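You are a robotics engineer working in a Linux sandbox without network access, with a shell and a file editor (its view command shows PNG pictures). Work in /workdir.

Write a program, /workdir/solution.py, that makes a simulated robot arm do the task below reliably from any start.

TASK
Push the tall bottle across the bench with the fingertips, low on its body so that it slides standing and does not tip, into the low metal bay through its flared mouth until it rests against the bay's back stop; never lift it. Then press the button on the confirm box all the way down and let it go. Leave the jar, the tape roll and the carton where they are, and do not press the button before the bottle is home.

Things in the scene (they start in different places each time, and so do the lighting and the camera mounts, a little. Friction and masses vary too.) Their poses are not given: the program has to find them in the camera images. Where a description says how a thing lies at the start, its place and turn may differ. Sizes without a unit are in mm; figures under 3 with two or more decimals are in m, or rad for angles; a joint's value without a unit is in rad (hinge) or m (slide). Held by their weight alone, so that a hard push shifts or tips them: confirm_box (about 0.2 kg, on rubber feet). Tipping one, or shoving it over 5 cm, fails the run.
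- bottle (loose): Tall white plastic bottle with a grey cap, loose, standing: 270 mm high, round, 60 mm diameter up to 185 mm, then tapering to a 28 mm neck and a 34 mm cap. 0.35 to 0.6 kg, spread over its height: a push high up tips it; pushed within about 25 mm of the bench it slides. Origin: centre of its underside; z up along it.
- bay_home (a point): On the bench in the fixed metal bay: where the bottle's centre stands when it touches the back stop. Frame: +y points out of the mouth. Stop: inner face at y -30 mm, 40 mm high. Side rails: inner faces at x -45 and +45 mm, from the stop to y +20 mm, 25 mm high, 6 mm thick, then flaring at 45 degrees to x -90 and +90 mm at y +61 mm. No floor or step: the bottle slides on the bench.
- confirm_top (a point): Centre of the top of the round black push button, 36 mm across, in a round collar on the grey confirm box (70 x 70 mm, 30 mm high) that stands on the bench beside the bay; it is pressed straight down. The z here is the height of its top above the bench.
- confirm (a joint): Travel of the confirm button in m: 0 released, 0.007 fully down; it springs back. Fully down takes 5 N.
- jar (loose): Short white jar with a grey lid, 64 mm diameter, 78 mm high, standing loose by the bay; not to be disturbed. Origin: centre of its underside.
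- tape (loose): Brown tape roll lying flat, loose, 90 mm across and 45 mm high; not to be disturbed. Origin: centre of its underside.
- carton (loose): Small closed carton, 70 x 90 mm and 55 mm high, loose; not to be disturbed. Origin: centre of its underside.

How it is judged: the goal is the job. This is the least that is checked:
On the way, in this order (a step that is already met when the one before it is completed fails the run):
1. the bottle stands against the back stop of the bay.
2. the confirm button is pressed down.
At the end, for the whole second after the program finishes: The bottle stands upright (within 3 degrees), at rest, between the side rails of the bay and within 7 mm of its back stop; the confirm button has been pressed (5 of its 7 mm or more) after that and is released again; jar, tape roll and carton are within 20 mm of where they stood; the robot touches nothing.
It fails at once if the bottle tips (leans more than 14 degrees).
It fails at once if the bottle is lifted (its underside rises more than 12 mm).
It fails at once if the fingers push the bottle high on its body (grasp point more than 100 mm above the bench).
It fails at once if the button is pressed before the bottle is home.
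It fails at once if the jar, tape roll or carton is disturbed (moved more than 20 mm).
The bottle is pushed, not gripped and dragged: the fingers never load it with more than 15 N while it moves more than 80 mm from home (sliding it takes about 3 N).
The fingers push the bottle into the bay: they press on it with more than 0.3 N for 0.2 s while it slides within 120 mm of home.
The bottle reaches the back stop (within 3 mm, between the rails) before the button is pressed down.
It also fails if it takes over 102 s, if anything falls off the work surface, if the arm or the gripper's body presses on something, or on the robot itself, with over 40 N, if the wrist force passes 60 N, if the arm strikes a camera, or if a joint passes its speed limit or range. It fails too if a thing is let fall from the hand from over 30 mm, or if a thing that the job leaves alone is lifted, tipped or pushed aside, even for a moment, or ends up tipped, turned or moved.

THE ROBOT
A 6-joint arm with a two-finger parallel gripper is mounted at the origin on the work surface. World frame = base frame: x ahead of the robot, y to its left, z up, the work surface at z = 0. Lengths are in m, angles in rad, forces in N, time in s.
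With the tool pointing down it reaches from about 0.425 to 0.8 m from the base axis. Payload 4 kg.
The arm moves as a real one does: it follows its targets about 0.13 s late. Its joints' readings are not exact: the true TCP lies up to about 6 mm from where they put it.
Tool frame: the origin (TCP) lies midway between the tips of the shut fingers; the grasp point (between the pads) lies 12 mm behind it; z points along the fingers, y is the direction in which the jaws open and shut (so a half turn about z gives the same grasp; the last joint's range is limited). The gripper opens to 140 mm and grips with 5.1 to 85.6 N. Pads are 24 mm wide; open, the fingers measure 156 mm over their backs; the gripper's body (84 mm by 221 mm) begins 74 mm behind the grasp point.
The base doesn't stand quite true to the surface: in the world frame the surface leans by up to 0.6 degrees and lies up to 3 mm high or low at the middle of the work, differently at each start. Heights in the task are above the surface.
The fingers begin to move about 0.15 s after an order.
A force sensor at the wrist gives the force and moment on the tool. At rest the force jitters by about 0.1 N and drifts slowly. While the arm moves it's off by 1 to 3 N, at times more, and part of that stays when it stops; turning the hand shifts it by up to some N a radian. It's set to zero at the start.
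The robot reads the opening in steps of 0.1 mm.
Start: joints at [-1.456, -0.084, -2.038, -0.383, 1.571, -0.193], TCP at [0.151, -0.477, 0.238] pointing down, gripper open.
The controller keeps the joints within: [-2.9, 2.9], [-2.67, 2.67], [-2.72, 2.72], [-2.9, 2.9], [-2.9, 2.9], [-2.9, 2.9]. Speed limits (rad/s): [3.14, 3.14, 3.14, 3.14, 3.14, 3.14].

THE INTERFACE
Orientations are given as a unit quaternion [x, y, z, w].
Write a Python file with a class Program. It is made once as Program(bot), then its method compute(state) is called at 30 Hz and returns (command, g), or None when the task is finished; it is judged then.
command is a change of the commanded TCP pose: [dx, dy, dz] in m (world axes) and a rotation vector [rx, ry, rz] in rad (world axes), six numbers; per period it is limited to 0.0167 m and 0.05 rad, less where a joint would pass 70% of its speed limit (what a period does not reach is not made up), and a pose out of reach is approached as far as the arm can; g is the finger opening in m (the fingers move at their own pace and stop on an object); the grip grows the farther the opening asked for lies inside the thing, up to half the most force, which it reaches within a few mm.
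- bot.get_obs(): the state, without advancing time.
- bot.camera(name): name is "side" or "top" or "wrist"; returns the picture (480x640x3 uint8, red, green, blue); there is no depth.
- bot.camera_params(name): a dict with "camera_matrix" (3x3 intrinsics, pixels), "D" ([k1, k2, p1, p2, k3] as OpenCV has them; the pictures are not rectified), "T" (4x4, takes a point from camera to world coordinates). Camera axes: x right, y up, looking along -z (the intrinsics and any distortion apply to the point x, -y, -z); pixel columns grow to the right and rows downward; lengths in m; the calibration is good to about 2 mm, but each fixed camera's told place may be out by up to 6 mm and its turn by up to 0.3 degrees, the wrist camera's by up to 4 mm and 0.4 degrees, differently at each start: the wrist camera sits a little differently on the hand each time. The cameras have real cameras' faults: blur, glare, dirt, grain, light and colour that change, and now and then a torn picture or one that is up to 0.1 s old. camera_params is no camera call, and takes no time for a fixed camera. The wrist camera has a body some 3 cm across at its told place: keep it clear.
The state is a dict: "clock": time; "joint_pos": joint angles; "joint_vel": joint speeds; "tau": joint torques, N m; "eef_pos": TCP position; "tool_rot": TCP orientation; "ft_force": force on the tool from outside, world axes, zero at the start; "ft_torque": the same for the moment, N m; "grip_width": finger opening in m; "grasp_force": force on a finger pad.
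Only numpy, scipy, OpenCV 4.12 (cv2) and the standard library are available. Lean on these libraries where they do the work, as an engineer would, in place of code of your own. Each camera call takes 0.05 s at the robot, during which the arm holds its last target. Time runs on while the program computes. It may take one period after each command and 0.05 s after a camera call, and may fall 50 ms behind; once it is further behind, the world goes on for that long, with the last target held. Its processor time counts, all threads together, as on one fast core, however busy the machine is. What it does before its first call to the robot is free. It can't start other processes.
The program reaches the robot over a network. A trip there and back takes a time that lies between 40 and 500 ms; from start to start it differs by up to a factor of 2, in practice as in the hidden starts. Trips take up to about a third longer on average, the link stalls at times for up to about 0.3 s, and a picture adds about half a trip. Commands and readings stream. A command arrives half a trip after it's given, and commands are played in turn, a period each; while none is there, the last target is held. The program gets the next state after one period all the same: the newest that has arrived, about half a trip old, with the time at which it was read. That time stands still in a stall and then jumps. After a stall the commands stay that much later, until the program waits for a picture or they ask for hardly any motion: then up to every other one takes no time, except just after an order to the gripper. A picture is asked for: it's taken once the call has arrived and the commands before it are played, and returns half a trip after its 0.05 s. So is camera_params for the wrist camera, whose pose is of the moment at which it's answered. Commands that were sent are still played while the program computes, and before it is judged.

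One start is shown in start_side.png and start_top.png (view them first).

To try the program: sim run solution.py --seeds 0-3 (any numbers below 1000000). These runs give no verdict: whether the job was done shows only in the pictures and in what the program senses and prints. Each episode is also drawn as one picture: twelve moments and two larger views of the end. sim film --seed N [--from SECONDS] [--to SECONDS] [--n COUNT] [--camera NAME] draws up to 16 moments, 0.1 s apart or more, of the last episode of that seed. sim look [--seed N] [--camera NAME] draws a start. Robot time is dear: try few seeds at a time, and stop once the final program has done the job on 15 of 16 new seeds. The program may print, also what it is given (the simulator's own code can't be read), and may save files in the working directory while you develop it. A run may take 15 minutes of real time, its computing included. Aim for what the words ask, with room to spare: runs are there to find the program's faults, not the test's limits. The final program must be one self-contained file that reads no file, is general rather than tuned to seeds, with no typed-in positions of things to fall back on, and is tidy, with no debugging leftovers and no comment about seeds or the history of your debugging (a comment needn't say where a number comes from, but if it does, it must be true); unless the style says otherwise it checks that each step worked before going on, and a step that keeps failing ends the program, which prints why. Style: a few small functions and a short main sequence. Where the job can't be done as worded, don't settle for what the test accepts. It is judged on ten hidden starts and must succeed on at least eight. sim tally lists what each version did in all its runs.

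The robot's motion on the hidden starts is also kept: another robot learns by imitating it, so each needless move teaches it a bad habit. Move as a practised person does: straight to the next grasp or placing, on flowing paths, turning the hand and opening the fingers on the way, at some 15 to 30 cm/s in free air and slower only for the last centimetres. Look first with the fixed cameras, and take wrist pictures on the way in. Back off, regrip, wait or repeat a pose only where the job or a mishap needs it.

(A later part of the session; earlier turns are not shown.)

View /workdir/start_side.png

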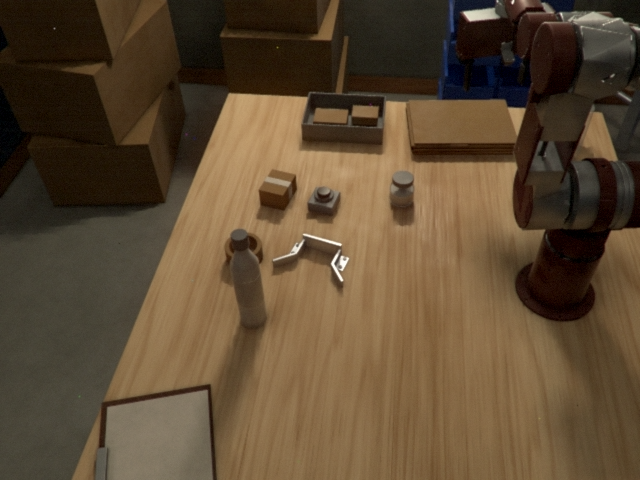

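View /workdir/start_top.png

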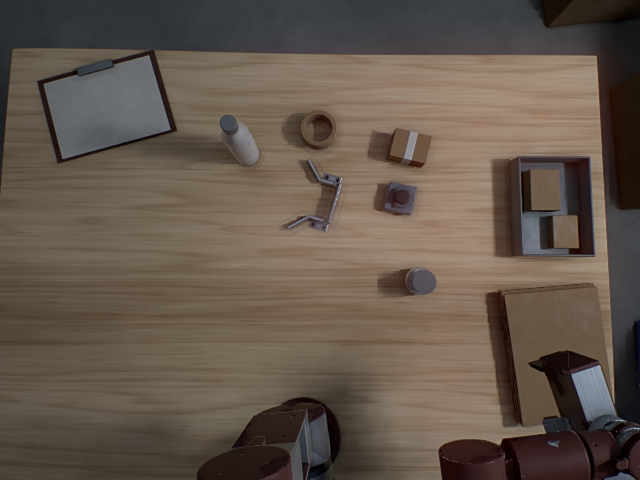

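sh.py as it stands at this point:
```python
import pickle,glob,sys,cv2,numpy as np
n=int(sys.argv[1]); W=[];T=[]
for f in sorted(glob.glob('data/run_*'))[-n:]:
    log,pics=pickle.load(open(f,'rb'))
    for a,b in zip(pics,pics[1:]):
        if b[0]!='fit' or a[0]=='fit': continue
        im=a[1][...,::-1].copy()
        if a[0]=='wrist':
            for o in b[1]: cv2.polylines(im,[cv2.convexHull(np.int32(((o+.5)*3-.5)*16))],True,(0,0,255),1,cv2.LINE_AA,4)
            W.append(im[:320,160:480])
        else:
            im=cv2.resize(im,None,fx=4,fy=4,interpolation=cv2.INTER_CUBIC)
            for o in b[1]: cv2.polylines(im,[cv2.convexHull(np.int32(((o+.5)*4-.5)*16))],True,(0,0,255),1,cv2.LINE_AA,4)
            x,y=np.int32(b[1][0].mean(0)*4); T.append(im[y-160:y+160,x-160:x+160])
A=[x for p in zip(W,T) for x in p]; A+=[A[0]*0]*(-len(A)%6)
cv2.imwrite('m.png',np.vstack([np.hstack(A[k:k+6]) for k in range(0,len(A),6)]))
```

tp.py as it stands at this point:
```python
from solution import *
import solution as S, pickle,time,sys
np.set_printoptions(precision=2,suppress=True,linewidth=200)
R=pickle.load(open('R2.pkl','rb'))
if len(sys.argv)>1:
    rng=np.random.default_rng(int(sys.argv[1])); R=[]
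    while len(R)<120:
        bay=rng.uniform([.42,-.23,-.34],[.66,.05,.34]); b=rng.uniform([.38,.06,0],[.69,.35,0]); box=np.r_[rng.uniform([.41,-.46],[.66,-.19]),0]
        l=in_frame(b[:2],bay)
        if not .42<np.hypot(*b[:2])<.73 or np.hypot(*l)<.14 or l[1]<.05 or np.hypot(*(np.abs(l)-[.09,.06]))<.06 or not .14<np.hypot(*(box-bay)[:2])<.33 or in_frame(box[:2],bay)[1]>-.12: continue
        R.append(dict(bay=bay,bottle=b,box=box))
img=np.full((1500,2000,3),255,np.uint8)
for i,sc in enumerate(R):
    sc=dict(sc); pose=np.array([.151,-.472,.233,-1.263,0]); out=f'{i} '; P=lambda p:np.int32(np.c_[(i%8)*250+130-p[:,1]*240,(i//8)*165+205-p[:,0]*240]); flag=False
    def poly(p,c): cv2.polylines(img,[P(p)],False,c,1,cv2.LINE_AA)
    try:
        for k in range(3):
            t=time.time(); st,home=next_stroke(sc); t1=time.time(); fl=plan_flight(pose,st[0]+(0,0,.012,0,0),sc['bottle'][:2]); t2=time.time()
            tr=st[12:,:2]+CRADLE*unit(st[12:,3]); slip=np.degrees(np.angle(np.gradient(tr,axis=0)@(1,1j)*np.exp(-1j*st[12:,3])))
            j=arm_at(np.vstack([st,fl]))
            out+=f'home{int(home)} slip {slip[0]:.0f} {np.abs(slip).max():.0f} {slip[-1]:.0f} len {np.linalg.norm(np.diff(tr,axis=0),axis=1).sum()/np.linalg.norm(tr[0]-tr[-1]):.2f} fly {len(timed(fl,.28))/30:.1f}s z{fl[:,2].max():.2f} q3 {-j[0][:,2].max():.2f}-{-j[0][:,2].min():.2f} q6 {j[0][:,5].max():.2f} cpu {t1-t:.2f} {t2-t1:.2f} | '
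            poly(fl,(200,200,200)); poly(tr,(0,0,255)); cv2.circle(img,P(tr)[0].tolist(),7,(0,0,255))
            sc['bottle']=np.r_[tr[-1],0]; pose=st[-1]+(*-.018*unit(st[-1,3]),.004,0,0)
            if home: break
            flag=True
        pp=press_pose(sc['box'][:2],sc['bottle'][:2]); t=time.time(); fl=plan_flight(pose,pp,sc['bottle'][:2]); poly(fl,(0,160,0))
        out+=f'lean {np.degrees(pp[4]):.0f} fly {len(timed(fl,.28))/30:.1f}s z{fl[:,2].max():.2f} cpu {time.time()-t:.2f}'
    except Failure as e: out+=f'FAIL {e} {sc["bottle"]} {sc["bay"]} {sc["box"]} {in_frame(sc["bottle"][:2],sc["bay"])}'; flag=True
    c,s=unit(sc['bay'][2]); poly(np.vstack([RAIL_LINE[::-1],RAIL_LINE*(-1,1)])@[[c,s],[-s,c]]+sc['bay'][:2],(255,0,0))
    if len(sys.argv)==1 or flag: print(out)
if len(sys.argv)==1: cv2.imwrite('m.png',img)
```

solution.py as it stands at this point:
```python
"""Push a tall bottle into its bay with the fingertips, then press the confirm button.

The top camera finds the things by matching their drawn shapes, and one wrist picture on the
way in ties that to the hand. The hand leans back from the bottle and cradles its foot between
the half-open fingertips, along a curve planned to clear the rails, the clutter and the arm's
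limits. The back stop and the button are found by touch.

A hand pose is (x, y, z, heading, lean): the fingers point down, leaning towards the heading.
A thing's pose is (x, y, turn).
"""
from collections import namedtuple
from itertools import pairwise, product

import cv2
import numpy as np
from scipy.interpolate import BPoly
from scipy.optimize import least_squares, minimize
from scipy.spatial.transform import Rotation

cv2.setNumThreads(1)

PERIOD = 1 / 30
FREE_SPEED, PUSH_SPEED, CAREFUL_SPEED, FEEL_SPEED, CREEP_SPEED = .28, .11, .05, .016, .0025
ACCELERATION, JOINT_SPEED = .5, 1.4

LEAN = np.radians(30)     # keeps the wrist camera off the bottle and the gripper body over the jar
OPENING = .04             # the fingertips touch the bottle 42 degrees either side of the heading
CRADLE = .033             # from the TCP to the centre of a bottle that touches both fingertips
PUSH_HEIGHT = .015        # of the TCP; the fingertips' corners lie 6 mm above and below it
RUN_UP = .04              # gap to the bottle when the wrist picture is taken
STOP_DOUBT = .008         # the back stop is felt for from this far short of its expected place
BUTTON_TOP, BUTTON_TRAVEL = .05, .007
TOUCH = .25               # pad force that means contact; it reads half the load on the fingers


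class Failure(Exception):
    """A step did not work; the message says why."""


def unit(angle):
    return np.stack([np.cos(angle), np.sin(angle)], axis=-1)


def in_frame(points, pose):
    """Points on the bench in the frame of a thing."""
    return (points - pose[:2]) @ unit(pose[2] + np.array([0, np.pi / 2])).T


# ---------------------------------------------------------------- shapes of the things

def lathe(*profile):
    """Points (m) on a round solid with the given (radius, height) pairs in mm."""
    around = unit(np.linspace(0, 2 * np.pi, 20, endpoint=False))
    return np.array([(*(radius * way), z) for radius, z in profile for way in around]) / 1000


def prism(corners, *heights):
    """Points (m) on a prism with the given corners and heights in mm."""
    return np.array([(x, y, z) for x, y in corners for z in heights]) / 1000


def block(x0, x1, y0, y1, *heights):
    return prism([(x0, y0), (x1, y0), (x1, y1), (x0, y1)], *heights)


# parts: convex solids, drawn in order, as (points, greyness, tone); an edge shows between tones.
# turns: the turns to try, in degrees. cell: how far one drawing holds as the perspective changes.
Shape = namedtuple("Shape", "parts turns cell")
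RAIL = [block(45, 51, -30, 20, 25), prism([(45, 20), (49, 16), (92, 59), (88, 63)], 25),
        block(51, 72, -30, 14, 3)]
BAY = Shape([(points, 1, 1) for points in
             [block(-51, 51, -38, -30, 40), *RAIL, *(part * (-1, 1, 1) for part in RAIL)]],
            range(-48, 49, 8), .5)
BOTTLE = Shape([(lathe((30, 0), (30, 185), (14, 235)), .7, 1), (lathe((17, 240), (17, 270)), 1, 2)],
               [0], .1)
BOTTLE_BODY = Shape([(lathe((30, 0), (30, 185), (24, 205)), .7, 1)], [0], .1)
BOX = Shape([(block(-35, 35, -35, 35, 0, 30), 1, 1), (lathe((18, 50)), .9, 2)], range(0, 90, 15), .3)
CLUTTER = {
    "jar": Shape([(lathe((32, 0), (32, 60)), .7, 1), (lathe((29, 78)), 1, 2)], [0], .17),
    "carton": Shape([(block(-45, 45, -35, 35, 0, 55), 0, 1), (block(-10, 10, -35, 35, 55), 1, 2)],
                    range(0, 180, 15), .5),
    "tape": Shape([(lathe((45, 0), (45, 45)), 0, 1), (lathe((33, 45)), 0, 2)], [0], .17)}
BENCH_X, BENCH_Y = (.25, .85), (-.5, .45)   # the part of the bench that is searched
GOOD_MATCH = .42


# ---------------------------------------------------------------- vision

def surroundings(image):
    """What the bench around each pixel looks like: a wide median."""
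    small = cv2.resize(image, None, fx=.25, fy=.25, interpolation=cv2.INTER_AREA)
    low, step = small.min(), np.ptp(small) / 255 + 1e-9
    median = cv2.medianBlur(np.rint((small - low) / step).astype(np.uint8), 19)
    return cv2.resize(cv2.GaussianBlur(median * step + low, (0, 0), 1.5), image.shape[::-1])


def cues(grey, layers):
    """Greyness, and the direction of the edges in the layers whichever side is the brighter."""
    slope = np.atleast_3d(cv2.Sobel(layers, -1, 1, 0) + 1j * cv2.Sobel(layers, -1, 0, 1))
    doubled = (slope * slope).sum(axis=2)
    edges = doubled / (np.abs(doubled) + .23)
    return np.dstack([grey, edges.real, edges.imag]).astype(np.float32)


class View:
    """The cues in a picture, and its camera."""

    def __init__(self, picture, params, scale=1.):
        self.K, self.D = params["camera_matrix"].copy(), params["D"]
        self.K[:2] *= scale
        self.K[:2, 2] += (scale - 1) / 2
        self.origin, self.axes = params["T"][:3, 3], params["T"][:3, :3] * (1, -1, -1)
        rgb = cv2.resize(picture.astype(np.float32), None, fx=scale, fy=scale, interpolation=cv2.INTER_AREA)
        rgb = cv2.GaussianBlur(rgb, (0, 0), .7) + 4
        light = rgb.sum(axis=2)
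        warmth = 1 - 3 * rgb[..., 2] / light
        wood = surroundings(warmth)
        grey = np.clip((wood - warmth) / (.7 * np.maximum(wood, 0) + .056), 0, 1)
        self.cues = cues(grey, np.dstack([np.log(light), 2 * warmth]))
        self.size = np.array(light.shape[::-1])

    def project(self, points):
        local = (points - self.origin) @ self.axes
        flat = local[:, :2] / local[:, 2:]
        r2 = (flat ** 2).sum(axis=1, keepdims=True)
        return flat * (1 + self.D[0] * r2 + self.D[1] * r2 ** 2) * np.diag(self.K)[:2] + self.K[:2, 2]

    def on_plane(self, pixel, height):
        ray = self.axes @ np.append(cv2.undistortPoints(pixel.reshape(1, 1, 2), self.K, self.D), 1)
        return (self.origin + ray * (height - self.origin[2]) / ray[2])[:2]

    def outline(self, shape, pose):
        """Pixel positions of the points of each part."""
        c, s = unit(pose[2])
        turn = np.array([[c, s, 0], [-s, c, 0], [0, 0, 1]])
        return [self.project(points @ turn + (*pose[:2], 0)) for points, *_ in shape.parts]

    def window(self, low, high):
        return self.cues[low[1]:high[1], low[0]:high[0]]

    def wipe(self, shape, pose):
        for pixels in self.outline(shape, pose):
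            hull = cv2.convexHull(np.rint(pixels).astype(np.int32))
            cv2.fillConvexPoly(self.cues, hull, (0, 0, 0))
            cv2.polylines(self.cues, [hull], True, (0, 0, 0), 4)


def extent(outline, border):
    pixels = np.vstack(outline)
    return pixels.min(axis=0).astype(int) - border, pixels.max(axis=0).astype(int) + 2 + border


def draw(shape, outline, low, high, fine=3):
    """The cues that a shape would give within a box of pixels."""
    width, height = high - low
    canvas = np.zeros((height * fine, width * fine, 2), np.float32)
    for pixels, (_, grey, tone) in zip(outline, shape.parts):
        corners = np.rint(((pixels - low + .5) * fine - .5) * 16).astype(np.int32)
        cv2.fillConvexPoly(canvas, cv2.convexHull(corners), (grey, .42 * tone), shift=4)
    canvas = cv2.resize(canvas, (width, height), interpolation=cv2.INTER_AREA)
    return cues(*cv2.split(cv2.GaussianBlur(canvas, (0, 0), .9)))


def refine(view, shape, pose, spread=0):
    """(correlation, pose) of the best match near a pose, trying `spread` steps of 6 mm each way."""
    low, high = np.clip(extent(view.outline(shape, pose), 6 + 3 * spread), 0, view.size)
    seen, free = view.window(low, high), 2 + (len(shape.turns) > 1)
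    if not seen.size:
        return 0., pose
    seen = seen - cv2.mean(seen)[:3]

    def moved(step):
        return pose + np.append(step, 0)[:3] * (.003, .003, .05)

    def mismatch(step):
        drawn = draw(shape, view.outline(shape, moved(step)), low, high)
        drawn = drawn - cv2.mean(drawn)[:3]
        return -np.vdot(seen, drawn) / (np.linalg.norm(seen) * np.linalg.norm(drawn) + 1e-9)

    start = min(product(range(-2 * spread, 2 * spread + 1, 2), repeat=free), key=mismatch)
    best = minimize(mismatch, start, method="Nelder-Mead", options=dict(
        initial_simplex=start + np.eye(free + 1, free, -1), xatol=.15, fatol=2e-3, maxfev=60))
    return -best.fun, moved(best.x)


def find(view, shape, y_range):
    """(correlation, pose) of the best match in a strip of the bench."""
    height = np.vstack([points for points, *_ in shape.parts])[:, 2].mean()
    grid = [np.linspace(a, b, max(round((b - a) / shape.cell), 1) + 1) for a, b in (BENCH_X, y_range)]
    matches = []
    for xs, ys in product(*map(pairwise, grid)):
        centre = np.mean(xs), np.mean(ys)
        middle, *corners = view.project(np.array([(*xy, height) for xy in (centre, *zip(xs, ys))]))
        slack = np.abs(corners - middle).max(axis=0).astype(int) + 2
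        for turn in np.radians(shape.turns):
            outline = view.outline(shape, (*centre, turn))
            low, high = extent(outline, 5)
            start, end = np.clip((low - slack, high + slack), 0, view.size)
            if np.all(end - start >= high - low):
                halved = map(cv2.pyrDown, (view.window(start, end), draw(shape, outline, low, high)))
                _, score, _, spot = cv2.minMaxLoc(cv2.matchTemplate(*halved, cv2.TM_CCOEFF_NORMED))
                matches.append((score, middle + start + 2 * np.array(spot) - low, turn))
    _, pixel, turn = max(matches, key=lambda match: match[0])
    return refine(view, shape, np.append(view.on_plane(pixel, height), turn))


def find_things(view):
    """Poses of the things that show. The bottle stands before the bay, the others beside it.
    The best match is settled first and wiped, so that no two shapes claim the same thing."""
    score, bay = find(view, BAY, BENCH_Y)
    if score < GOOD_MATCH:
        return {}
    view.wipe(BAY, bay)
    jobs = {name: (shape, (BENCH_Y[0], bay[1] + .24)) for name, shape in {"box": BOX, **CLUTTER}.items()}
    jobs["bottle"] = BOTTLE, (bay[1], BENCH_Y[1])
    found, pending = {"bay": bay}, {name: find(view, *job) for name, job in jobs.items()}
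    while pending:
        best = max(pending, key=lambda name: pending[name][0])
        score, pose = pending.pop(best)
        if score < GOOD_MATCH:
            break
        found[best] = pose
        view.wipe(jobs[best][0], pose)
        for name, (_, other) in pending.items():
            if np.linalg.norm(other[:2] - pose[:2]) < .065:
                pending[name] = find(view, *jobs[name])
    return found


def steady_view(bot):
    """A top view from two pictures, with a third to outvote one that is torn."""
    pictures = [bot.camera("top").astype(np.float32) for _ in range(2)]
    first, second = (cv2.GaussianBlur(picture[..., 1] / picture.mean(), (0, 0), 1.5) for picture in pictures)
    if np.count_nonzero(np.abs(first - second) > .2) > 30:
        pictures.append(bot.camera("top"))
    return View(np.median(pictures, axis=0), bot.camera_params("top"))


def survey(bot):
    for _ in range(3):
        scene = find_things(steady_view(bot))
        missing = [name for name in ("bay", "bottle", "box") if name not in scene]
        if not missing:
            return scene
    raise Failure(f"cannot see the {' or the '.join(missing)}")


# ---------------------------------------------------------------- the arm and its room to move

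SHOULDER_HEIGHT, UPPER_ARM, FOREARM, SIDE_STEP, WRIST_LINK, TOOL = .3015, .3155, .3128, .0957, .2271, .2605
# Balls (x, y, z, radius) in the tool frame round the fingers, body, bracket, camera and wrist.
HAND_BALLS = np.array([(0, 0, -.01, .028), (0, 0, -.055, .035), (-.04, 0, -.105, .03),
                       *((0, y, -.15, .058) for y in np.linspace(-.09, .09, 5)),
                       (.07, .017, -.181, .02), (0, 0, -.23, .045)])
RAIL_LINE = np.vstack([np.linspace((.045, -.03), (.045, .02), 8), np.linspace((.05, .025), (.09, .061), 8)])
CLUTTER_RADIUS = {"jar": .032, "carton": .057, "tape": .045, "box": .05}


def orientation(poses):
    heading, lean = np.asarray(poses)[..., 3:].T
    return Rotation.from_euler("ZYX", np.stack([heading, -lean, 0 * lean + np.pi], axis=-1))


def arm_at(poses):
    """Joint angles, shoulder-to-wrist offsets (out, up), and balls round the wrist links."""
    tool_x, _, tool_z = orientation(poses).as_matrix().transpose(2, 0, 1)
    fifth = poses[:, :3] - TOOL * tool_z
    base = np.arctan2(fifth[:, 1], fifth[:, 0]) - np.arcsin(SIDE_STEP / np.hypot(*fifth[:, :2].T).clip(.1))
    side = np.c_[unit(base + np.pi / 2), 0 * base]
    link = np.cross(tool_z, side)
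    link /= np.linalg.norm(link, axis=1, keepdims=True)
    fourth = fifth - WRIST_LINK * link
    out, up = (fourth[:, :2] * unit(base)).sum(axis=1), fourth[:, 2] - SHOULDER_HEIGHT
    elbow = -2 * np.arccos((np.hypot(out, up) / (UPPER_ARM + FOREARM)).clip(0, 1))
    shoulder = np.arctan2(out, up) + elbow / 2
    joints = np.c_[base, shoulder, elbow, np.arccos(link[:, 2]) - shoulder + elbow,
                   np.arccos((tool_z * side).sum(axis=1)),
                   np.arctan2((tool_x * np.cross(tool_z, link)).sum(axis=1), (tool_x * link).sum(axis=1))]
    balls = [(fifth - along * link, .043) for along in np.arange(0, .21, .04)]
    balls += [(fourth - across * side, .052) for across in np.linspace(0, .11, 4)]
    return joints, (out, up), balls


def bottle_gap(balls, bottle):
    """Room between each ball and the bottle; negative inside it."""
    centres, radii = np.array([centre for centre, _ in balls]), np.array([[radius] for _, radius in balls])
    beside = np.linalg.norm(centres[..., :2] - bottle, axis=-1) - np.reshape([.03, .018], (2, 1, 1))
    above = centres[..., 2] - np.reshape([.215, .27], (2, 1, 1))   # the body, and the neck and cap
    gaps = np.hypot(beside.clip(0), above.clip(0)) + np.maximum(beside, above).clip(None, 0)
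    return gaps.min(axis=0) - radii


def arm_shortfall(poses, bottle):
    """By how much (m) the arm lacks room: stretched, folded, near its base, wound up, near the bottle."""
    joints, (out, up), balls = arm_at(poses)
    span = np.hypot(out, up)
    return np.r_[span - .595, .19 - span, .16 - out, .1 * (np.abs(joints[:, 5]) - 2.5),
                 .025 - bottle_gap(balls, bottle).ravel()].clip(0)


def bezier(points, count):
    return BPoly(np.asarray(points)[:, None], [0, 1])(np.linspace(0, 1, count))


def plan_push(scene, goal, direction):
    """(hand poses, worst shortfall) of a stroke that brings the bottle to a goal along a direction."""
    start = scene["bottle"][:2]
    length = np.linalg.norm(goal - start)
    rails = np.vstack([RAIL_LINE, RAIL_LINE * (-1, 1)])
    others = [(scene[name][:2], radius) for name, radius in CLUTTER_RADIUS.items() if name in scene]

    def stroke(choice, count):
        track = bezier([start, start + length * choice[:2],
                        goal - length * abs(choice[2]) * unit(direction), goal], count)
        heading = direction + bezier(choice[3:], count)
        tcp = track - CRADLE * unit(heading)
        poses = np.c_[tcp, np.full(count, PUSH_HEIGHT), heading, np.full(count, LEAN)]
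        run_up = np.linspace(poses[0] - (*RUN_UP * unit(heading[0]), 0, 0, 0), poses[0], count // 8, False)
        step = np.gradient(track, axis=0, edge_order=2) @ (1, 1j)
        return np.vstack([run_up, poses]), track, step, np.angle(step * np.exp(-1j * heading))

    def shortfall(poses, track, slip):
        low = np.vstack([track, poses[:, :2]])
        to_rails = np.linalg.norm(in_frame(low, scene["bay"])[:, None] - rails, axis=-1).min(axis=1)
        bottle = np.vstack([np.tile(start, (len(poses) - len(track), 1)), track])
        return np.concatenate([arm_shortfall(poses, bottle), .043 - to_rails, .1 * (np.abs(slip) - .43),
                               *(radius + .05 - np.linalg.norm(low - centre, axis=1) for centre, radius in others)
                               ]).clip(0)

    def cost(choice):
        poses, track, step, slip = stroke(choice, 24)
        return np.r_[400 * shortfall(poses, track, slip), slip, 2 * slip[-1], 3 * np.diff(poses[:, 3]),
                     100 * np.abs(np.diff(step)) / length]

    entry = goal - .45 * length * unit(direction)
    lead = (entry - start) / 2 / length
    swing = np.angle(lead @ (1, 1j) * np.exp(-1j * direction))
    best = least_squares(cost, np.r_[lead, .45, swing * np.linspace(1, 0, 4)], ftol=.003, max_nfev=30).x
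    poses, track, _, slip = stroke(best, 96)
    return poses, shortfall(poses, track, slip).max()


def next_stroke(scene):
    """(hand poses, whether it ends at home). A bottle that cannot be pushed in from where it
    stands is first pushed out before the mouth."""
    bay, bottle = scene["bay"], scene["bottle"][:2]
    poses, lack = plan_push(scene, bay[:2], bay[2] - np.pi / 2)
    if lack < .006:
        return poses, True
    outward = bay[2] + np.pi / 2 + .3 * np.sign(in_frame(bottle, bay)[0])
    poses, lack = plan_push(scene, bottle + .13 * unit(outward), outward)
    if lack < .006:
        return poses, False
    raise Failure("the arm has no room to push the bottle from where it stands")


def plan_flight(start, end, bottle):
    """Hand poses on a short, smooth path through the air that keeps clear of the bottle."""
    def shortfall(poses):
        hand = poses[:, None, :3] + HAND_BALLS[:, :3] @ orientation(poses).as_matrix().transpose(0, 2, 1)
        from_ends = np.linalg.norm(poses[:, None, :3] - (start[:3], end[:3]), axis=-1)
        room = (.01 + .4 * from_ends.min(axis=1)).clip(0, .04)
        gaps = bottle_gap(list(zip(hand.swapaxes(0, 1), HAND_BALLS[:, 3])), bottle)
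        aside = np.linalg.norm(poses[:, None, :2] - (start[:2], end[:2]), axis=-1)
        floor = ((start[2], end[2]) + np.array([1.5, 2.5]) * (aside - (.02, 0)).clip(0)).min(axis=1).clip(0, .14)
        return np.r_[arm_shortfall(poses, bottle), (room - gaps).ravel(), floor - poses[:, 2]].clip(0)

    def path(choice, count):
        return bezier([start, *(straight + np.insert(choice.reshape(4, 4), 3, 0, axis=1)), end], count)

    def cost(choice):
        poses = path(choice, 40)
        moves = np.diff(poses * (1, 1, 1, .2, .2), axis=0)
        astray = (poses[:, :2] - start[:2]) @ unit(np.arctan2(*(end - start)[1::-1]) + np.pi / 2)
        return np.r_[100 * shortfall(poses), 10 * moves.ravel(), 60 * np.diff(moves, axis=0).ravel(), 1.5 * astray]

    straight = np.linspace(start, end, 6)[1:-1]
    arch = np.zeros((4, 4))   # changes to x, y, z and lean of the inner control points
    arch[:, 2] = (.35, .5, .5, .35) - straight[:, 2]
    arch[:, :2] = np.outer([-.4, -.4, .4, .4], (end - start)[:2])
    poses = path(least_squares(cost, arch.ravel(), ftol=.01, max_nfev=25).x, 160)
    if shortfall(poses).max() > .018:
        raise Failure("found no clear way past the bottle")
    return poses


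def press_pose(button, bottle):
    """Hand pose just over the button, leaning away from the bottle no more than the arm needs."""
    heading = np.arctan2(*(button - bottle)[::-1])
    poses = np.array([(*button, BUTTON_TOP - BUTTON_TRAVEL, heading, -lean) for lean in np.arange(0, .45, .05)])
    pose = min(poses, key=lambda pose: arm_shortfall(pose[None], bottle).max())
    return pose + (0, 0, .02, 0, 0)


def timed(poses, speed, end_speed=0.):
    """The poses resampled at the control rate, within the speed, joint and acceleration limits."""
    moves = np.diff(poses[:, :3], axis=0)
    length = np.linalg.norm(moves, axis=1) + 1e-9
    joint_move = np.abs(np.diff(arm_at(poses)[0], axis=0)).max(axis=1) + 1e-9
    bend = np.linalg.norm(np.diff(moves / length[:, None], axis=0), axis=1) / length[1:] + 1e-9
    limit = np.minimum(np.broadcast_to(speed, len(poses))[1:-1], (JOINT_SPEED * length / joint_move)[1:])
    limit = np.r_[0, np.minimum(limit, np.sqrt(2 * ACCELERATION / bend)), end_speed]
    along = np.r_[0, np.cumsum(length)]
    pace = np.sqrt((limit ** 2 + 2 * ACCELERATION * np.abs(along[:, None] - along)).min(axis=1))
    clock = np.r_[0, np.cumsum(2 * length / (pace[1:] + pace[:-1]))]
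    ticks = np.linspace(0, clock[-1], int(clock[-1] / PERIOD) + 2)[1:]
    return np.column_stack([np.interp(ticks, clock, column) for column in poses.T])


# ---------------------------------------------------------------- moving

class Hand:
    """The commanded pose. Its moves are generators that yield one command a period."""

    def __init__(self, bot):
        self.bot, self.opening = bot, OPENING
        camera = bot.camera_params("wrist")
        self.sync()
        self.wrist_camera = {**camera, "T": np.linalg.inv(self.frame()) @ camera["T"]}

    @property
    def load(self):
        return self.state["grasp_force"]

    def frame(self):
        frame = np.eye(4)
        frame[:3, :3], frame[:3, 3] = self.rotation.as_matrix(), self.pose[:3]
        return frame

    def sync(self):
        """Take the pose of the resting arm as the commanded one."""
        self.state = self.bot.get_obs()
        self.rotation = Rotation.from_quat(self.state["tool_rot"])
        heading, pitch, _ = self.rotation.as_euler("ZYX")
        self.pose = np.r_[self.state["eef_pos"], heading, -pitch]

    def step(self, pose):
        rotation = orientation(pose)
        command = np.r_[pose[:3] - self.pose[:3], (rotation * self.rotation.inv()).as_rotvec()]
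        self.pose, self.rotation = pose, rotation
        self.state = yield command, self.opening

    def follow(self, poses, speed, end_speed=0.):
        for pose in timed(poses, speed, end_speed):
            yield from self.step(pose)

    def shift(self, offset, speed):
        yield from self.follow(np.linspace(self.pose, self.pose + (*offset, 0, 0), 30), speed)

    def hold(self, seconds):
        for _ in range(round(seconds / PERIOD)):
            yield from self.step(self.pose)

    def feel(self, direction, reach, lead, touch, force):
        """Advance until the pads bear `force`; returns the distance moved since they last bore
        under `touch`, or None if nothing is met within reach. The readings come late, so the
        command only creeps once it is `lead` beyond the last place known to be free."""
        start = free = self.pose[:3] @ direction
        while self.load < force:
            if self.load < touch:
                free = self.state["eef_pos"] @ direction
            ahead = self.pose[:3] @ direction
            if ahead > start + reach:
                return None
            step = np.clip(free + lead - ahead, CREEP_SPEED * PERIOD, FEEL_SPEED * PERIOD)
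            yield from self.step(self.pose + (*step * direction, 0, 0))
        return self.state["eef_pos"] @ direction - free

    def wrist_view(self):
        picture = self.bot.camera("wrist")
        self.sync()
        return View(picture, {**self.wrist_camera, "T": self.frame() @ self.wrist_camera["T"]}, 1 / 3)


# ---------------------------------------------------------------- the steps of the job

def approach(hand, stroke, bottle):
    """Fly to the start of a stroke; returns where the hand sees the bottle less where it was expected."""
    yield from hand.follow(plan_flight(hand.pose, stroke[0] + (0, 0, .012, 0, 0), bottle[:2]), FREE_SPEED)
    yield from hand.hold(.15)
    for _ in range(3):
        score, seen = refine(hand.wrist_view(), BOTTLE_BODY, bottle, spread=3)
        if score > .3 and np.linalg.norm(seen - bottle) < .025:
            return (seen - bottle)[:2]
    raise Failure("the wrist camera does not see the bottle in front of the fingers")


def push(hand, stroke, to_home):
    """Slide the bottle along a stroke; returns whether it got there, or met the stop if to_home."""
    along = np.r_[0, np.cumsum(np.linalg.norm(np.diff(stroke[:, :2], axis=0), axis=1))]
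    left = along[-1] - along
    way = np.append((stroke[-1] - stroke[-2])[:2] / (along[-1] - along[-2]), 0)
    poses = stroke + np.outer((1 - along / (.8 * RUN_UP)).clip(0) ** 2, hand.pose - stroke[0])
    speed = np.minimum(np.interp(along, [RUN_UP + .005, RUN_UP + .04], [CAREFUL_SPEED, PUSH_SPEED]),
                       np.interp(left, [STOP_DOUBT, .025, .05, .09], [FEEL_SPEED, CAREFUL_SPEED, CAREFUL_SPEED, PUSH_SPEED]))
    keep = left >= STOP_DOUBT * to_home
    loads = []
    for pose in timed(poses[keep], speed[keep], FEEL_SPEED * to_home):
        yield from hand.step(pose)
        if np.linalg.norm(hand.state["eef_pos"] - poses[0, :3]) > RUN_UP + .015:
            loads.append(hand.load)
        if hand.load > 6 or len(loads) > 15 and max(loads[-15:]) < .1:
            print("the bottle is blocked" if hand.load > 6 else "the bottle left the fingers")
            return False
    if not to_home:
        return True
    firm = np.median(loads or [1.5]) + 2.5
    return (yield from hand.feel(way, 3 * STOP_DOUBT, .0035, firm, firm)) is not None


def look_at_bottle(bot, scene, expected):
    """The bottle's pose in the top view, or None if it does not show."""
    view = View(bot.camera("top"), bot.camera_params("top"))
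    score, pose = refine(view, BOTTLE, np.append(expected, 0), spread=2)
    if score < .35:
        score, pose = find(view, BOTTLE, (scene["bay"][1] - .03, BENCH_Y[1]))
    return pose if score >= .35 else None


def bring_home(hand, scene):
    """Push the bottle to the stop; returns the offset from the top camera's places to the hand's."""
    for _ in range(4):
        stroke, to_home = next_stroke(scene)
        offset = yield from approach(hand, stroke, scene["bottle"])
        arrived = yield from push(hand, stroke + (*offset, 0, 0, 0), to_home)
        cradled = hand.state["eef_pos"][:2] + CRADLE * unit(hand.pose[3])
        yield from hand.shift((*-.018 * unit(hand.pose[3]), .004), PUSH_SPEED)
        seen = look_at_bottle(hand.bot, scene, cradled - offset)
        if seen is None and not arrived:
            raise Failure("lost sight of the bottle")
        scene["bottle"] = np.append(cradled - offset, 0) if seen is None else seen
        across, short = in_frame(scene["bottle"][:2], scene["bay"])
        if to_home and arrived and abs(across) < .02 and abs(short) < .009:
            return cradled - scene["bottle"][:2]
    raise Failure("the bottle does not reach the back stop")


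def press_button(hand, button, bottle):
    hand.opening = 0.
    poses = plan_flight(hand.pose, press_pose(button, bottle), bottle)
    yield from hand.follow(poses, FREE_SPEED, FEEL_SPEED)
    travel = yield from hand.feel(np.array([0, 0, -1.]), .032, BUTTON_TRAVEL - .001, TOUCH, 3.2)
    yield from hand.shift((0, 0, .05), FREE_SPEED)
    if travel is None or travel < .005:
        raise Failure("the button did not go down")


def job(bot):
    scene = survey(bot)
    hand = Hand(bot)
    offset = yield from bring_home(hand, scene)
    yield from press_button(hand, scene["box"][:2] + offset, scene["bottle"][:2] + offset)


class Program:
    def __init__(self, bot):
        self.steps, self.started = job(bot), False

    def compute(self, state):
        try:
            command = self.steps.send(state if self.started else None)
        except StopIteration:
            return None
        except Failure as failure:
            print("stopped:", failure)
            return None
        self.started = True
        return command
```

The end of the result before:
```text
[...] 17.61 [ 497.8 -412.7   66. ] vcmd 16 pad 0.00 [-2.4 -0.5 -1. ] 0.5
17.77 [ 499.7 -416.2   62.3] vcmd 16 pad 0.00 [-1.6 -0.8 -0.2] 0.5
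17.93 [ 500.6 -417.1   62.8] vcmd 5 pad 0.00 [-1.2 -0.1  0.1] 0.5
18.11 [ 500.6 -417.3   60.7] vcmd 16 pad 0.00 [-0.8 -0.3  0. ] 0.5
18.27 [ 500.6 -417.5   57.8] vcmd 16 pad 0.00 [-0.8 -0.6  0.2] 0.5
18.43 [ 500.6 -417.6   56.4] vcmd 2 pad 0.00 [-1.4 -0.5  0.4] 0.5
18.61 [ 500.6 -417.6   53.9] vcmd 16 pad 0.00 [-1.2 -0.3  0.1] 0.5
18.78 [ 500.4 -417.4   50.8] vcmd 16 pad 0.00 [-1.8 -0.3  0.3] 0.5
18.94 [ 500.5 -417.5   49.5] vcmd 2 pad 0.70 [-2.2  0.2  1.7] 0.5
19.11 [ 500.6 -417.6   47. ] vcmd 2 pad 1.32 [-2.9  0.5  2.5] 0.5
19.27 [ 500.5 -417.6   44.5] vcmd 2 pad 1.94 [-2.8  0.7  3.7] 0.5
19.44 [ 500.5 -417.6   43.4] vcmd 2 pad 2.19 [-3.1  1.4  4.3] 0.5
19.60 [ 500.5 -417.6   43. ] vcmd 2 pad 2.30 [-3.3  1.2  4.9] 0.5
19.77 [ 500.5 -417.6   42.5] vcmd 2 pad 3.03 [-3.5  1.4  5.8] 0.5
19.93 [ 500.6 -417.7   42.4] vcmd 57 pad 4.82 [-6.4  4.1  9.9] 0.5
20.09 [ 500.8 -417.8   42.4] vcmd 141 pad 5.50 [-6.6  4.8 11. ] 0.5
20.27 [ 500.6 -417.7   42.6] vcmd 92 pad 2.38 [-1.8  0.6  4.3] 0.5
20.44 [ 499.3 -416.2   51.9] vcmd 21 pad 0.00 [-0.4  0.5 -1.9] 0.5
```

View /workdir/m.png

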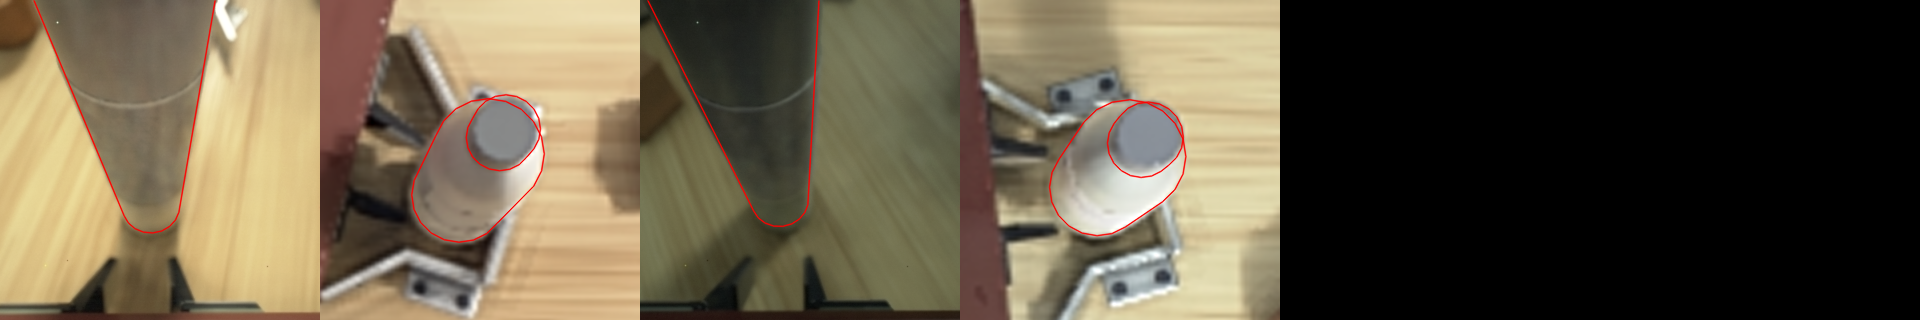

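```bash
cd /workdir; python3 - <<'E'
s=open('solution.py').read()
def rep(a,b):
    global s
    assert s.count(a)==1,a
    s=s.replace(a,b)
rep("FREE_SPEED, PUSH_SPEED, CAREFUL_SPEED, FEEL_SPEED, CREEP_SPEED = .28, .11, .05, .016, .0025",
    "FREE_SPEED, PUSH_SPEED, CAREFUL_SPEED, CREEP_SPEED = .28, .11, .05, .0025\nSTOP_SPEED, BUTTON_SPEED = .009, .014   # while feeling for them\nDELAY = .43               # about how long a command takes to show in the readings")
rep("def feel(self, direction, reach, lead, touch, force):","def feel(self, direction, speed, reach, touch, force):")
rep("command only creeps once it is `lead` beyond the last place known to be free.","command only creeps once it is a delay's travel beyond the last place known to be free.")
rep("np.clip(free + lead - ahead, CREEP_SPEED * PERIOD, FEEL_SPEED * PERIOD)","np.clip(free + speed * DELAY - ahead, CREEP_SPEED * PERIOD, speed * PERIOD)")
rep('''    def shift(self, offset, speed):
        yield from self.follow(np.linspace(self.pose, self.pose + (*offset, 0, 0), 30), speed)
''','''    def withdraw(self, offset, speed):
        """Move straight to an offset from where the hand was last seen to be."""
        end = np.r_[self.state["eef_pos"] + offset, self.pose[3:]]
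        yield from self.follow(np.linspace(self.pose, end, 30), speed)
''')
rep("hand.shift((0, 0, .05), FREE_SPEED)","hand.withdraw((0, 0, .05), FREE_SPEED)")
rep("hand.shift((*-.018 * unit(hand.pose[3]), .004), PUSH_SPEED)","hand.withdraw((*-.016 * unit(hand.pose[3]), .004), PUSH_SPEED)")
rep("FREE_SPEED, FEEL_SPEED)","FREE_SPEED, BUTTON_SPEED)")
rep(".032, BUTTON_TRAVEL - .001, TOUCH, 3.2)","BUTTON_SPEED, .032, TOUCH, 3.2)")
old=s[s.index("def push(hand"):s.index("def look_at_bottle")]
rep(old,'''def push(hand, stroke, to_home):
    """Slide the bottle along a stroke; returns whether it came up against something firm."""
    moves = np.diff(stroke[:, :3], axis=0)
    along = np.r_[0, np.cumsum(np.linalg.norm(moves, axis=1))]
    left = along[-1] - along
    poses = stroke + np.outer((1 - along / (.8 * RUN_UP)).clip(0) ** 2, hand.pose - stroke[0])
    speed = np.minimum(np.interp(along - RUN_UP, [.005, .04], [CAREFUL_SPEED, PUSH_SPEED]),
                       np.interp(left, [STOP_DOUBT, .02, .08], [STOP_SPEED, CAREFUL_SPEED, PUSH_SPEED]))
    planned, loads = left >= STOP_DOUBT, []
    for pose in timed(poses[planned], speed[planned], STOP_SPEED):
        yield from hand.step(pose)
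        if hand.load > 6:
            return True
        if np.linalg.norm(hand.state["eef_pos"] - poses[0, :3]) > RUN_UP + .015:
            loads.append(hand.load)
        if len(loads) > 15 and max(loads[-15:]) < .1:
            print("the bottle left the fingers")
            return False
    if not to_home:
        return False
    firm, direction = np.median(loads or [1.5]) + 2.5, moves[-1] / np.linalg.norm(moves[-1])
    return (yield from hand.feel(direction, STOP_SPEED, 3 * STOP_DOUBT, firm, firm)) is not None


''')
old=s[s.index("def look_at_bottle"):s.index("def press_button")]
rep(old,'''def look_for_bottle(bot, bay, expected):
    """The bottle's pose in the top view; where it is expected if the arm hides it."""
    view = View(bot.camera("top"), bot.camera_params("top"))
    score, pose = refine(view, BOTTLE, expected, spread=2)
    if score > FAIR_MATCH:
        return pose
    score, pose = find(view, BOTTLE, (bay[1] - .03, BENCH_Y[1]))
    return pose if score > .6 else expected


def bring_home(hand, scene):
    """Push the bottle to the stop; returns the offset from the top camera's places to the hand's."""
    for _ in range(4):
        stroke, to_home = next_stroke(scene)
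        offset = yield from approach(hand, stroke, scene["bottle"])
        stopped = yield from push(hand, stroke + (*offset, 0, 0, 0), to_home)
        cradled = hand.state["eef_pos"][:2] + CRADLE * unit(hand.pose[3])
        yield from hand.withdraw((*-.016 * unit(hand.pose[3]), .004), PUSH_SPEED)
        scene["bottle"] = look_for_bottle(hand.bot, scene["bay"], np.append(cradled - offset, 0))
        across, short = in_frame(scene["bottle"][:2], scene["bay"])
        if stopped and abs(across) < .02 and abs(short) < .007:
            return cradled - scene["bottle"][:2]
    raise Failure("the bottle does not reach the back stop")


''')
rep("GOOD_MATCH = .42","GOOD_MATCH, FAIR_MATCH = .42, .28           # correlations, for a search and for a close look")
rep("if score > .3 and","if score > FAIR_MATCH and")
old=s[s.index("def refine("):s.index("def find(")]
rep(old,'''def matcher(view, shape, pose, border):
    """A function giving the correlation of the view with the shape at poses near this one."""
    low, high = np.clip(extent(view.outline(shape, pose), border), 0, view.size)
    if np.any(high <= low):
        return lambda _: 0.
    seen = view.window(low, high) - cv2.mean(view.window(low, high))[:3]

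    def correlation(trial):
        drawn = draw(shape, view.outline(shape, trial), low, high)
        drawn = drawn - cv2.mean(drawn)[:3]
        return np.vdot(seen, drawn) / (np.linalg.norm(seen) * np.linalg.norm(drawn) + 1e-9)
    return correlation


def refine(view, shape, pose, spread=0):
    """(correlation, pose) of the best match near a pose, trying `spread` steps of 6 mm each way."""
    if spread:
        steps = .006 * np.arange(-spread, spread + 1)
        pose = max(pose + list(product(steps, steps, [0])), key=matcher(view, shape, pose, 6 + 3 * spread))
    correlation, free = matcher(view, shape, pose, 6), 2 + (len(shape.turns) > 1)
    units = np.diag([.003, .003, .05])[:free]
    best = minimize(lambda step: -correlation(pose + step @ units), np.zeros(free), method="Nelder-Mead",
                    options=dict(initial_simplex=np.eye(free + 1, free, -1), xatol=.15, fatol=2e-3, maxfev=60))
    return -best.fun, pose + best.x @ units


''')
rep('''    rails = np.vstack([RAIL_LINE, RAIL_LINE * (-1, 1)])
''','')
rep('''        to_rails = np.linalg.norm(in_frame(low, scene["bay"])[:, None] - rails, axis=-1).min(axis=1)
''','''        to_rails = np.linalg.norm(in_frame(low, scene["bay"])[:, None] - RAILS, axis=-1).min(axis=1)
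        rail_room = min(.043, to_rails[0]) - to_rails
''')
rep(".043 - to_rails, .1","rail_room, .1")
rep('''RAIL_LINE = np.vstack([np.linspace((.045, -.03), (.045, .02), 8), np.linspace((.05, .025), (.09, .061), 8)])''',
'''RAILS = np.vstack([np.linspace(*ends, 8) * (side, 1) for side in (-1, 1)
                   for ends in pairwise([(.045, -.03), (.045, .02), (.09, .061)])])''')
rep('''    poses, lack = plan_push(scene, bay[:2], bay[2] - np.pi / 2)
''','''    across, short = in_frame(bottle, bay)
    inside = abs(across) < .02 and short < .04   # then it goes straight in from where it is
    poses, lack = plan_push(scene, bay[:2] + inside * across * unit(bay[2]), bay[2] - np.pi / 2)
''')
rep("np.sign(in_frame(bottle, bay)[0])","np.sign(across)")
open('solution.py','w').write(s)
E
sed -i 's/np.vstack(\[RAIL_LINE\[::-1\],RAIL_LINE\*(-1,1)\])/RAILS/' tp.py; python3 dbg.py; for s in 147 137 115 142; do sim run dbg_run.py --seeds $s > o$s & done; wait; cat o147 o137 o115 o142; python3 sh.py 4
```

View /workdir/m.png

```text
seed 147: ran (28.79 s, 0.86 s of it while the program computed)
  peaks (forces smoothed over 0.04 s; joint_speed as a share of its limit): {'wrist_N': 14.63, 'joint_speed': 0.45}
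  printed:
    bottle [432.5 103.2] in bay [-163.1   58.9] bay [597.5  49.8  32.9] home False ['bay', 'bottle', 'box', 'carton', 'jar', 'tape']
      refine 0.49 [0.3 6.1]
    approach 0.0-4.7 [0.3 6.1]
    push 4.7-8.2 False
      refine 0.62 [ 0.9 11.6]
    bottle [462.1 221.5] in bay [-129.7  176. ] bay [597.5  49.8  32.9] home True ['bay', 'bottle', 'box', 'carton', 'jar', 'tape']
      refine 0.33 [ 2.4 -1.3]
    approach 8.7-12.7 [ 2.4 -1.3]
      feel 17.1-18.9 went 9.2 cmd 13.2 z 15.9 thr 3.8 ret 0.1
    push 12.7-18.9 True
      refine 0.47 [1.7 0.4]
    bring_home 0.0-19.3 [ 0.8 -1.6]
      final in bay [4.5 0.3]
      feel 23.5-26.6 went 20.1 cmd 22.0 z 42.9 thr 3.2 ret 7.3
    press_button 19.3-27.2 None
    data/run_1799217476116_13819.pkl
seed 147 drawn, picture: /workdir/pics/film_28_147.png
1 run
seed 137: ran (22.68 s, 0.66 s of it while the program computed)
  peaks (forces smoothed over 0.04 s; joint_speed as a share of its limit): {'wrist_N': 13.98, 'joint_speed': 0.45}
  printed:
    bottle [379.1 206.8] in bay [-255.1  274.5] bay [656.3 -45.4  83.8] home True ['bay', 'bottle', 'box', 'carton', 'jar', 'tape']
      refine 0.65 [  4.6 -11. ]
    approach 0.0-6.3 [  4.6 -11. ]
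      feel 12.2-13.6 went 7.0 cmd 10.8 z 14.3 thr 3.3 ret 0.0
    push 6.3-13.6 True
      refine 0.57 [-0.5 -3.3]
    bring_home 0.0-14.0 [ 5.  -7.7]
      final in bay [-0.2 -0.9]
      feel 17.8-20.4 went 20.6 cmd 21.3 z 42.4 thr 3.2 ret 7.7
    press_button 14.0-21.1 None
    data/run_1799217476114_13823.pkl
seed 137 drawn, picture: /workdir/pics/film_30_137.png
1 run
seed 115: ran (22.56 s, 0.48 s of it while the program computed)
  peaks (forces smoothed over 0.04 s; joint_speed as a share of its limit): {'wrist_N': 16.77, 'joint_speed': 0.4}
  printed:
    bottle [583.1 135.5] in bay [165.1 134.7] bay [448.6 -29.7 203.1] home True ['bay', 'bottle', 'box', 'carton', 'jar', 'tape']
      refine 0.53 [-0.7 -3.1]
    approach 0.0-6.6 [-0.7 -3.1]
      feel 11.0-12.7 went 6.1 cmd 10.0 z 14.3 thr 3.0 ret 0.1
    push 6.6-12.7 True
      refine 0.41 [-1.4 -2. ]
    bring_home 0.0-13.1 [ 0.8 -1.1]
      final in bay [-3.5  1.2]
      feel 17.3-20.1 went 19.7 cmd 20.8 z 43.3 thr 3.2 ret 7.2
    press_button 13.1-20.6 None
    data/run_1799217476114_13820.pkl
seed 115 drawn, picture: /workdir/pics/film_31_115.png
1 run
seed 142: ran (25.52 s, 0.6 s of it while the program computed)
  peaks (forces smoothed over 0.04 s; joint_speed as a share of its limit): {'wrist_N': 29.09, 'joint_speed': 0.45}
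  printed:
    bottle [409.7 287.1] in bay [124.  473.9] bay [ 426.4 -202.5  290. ] home True ['bay', 'bottle', 'box', 'carton', 'jar', 'tape']
      refine 0.78 [ 0.3 -5.7]
    approach 0.0-6.3 [ 0.3 -5.7]
      feel 12.8-15.3 went 11.1 cmd 14.9 z 14.1 thr 3.4 ret 0.1
    push 6.3-15.3 True
      refine 0.44 [-2.7 -0.9]
    bring_home 0.0-15.7 [ 3.  -4.8]
      final in bay [-4.5 -2.5]
      feel 19.8-23.1 went 21.9 cmd 23.0 z 41.1 thr 3.2 ret 7.7
    press_button 15.7-23.8 None
    data/run_1799217476111_13818.pkl
seed 142 drawn, picture: /workdir/pics/film_29_142.png
1 run
```

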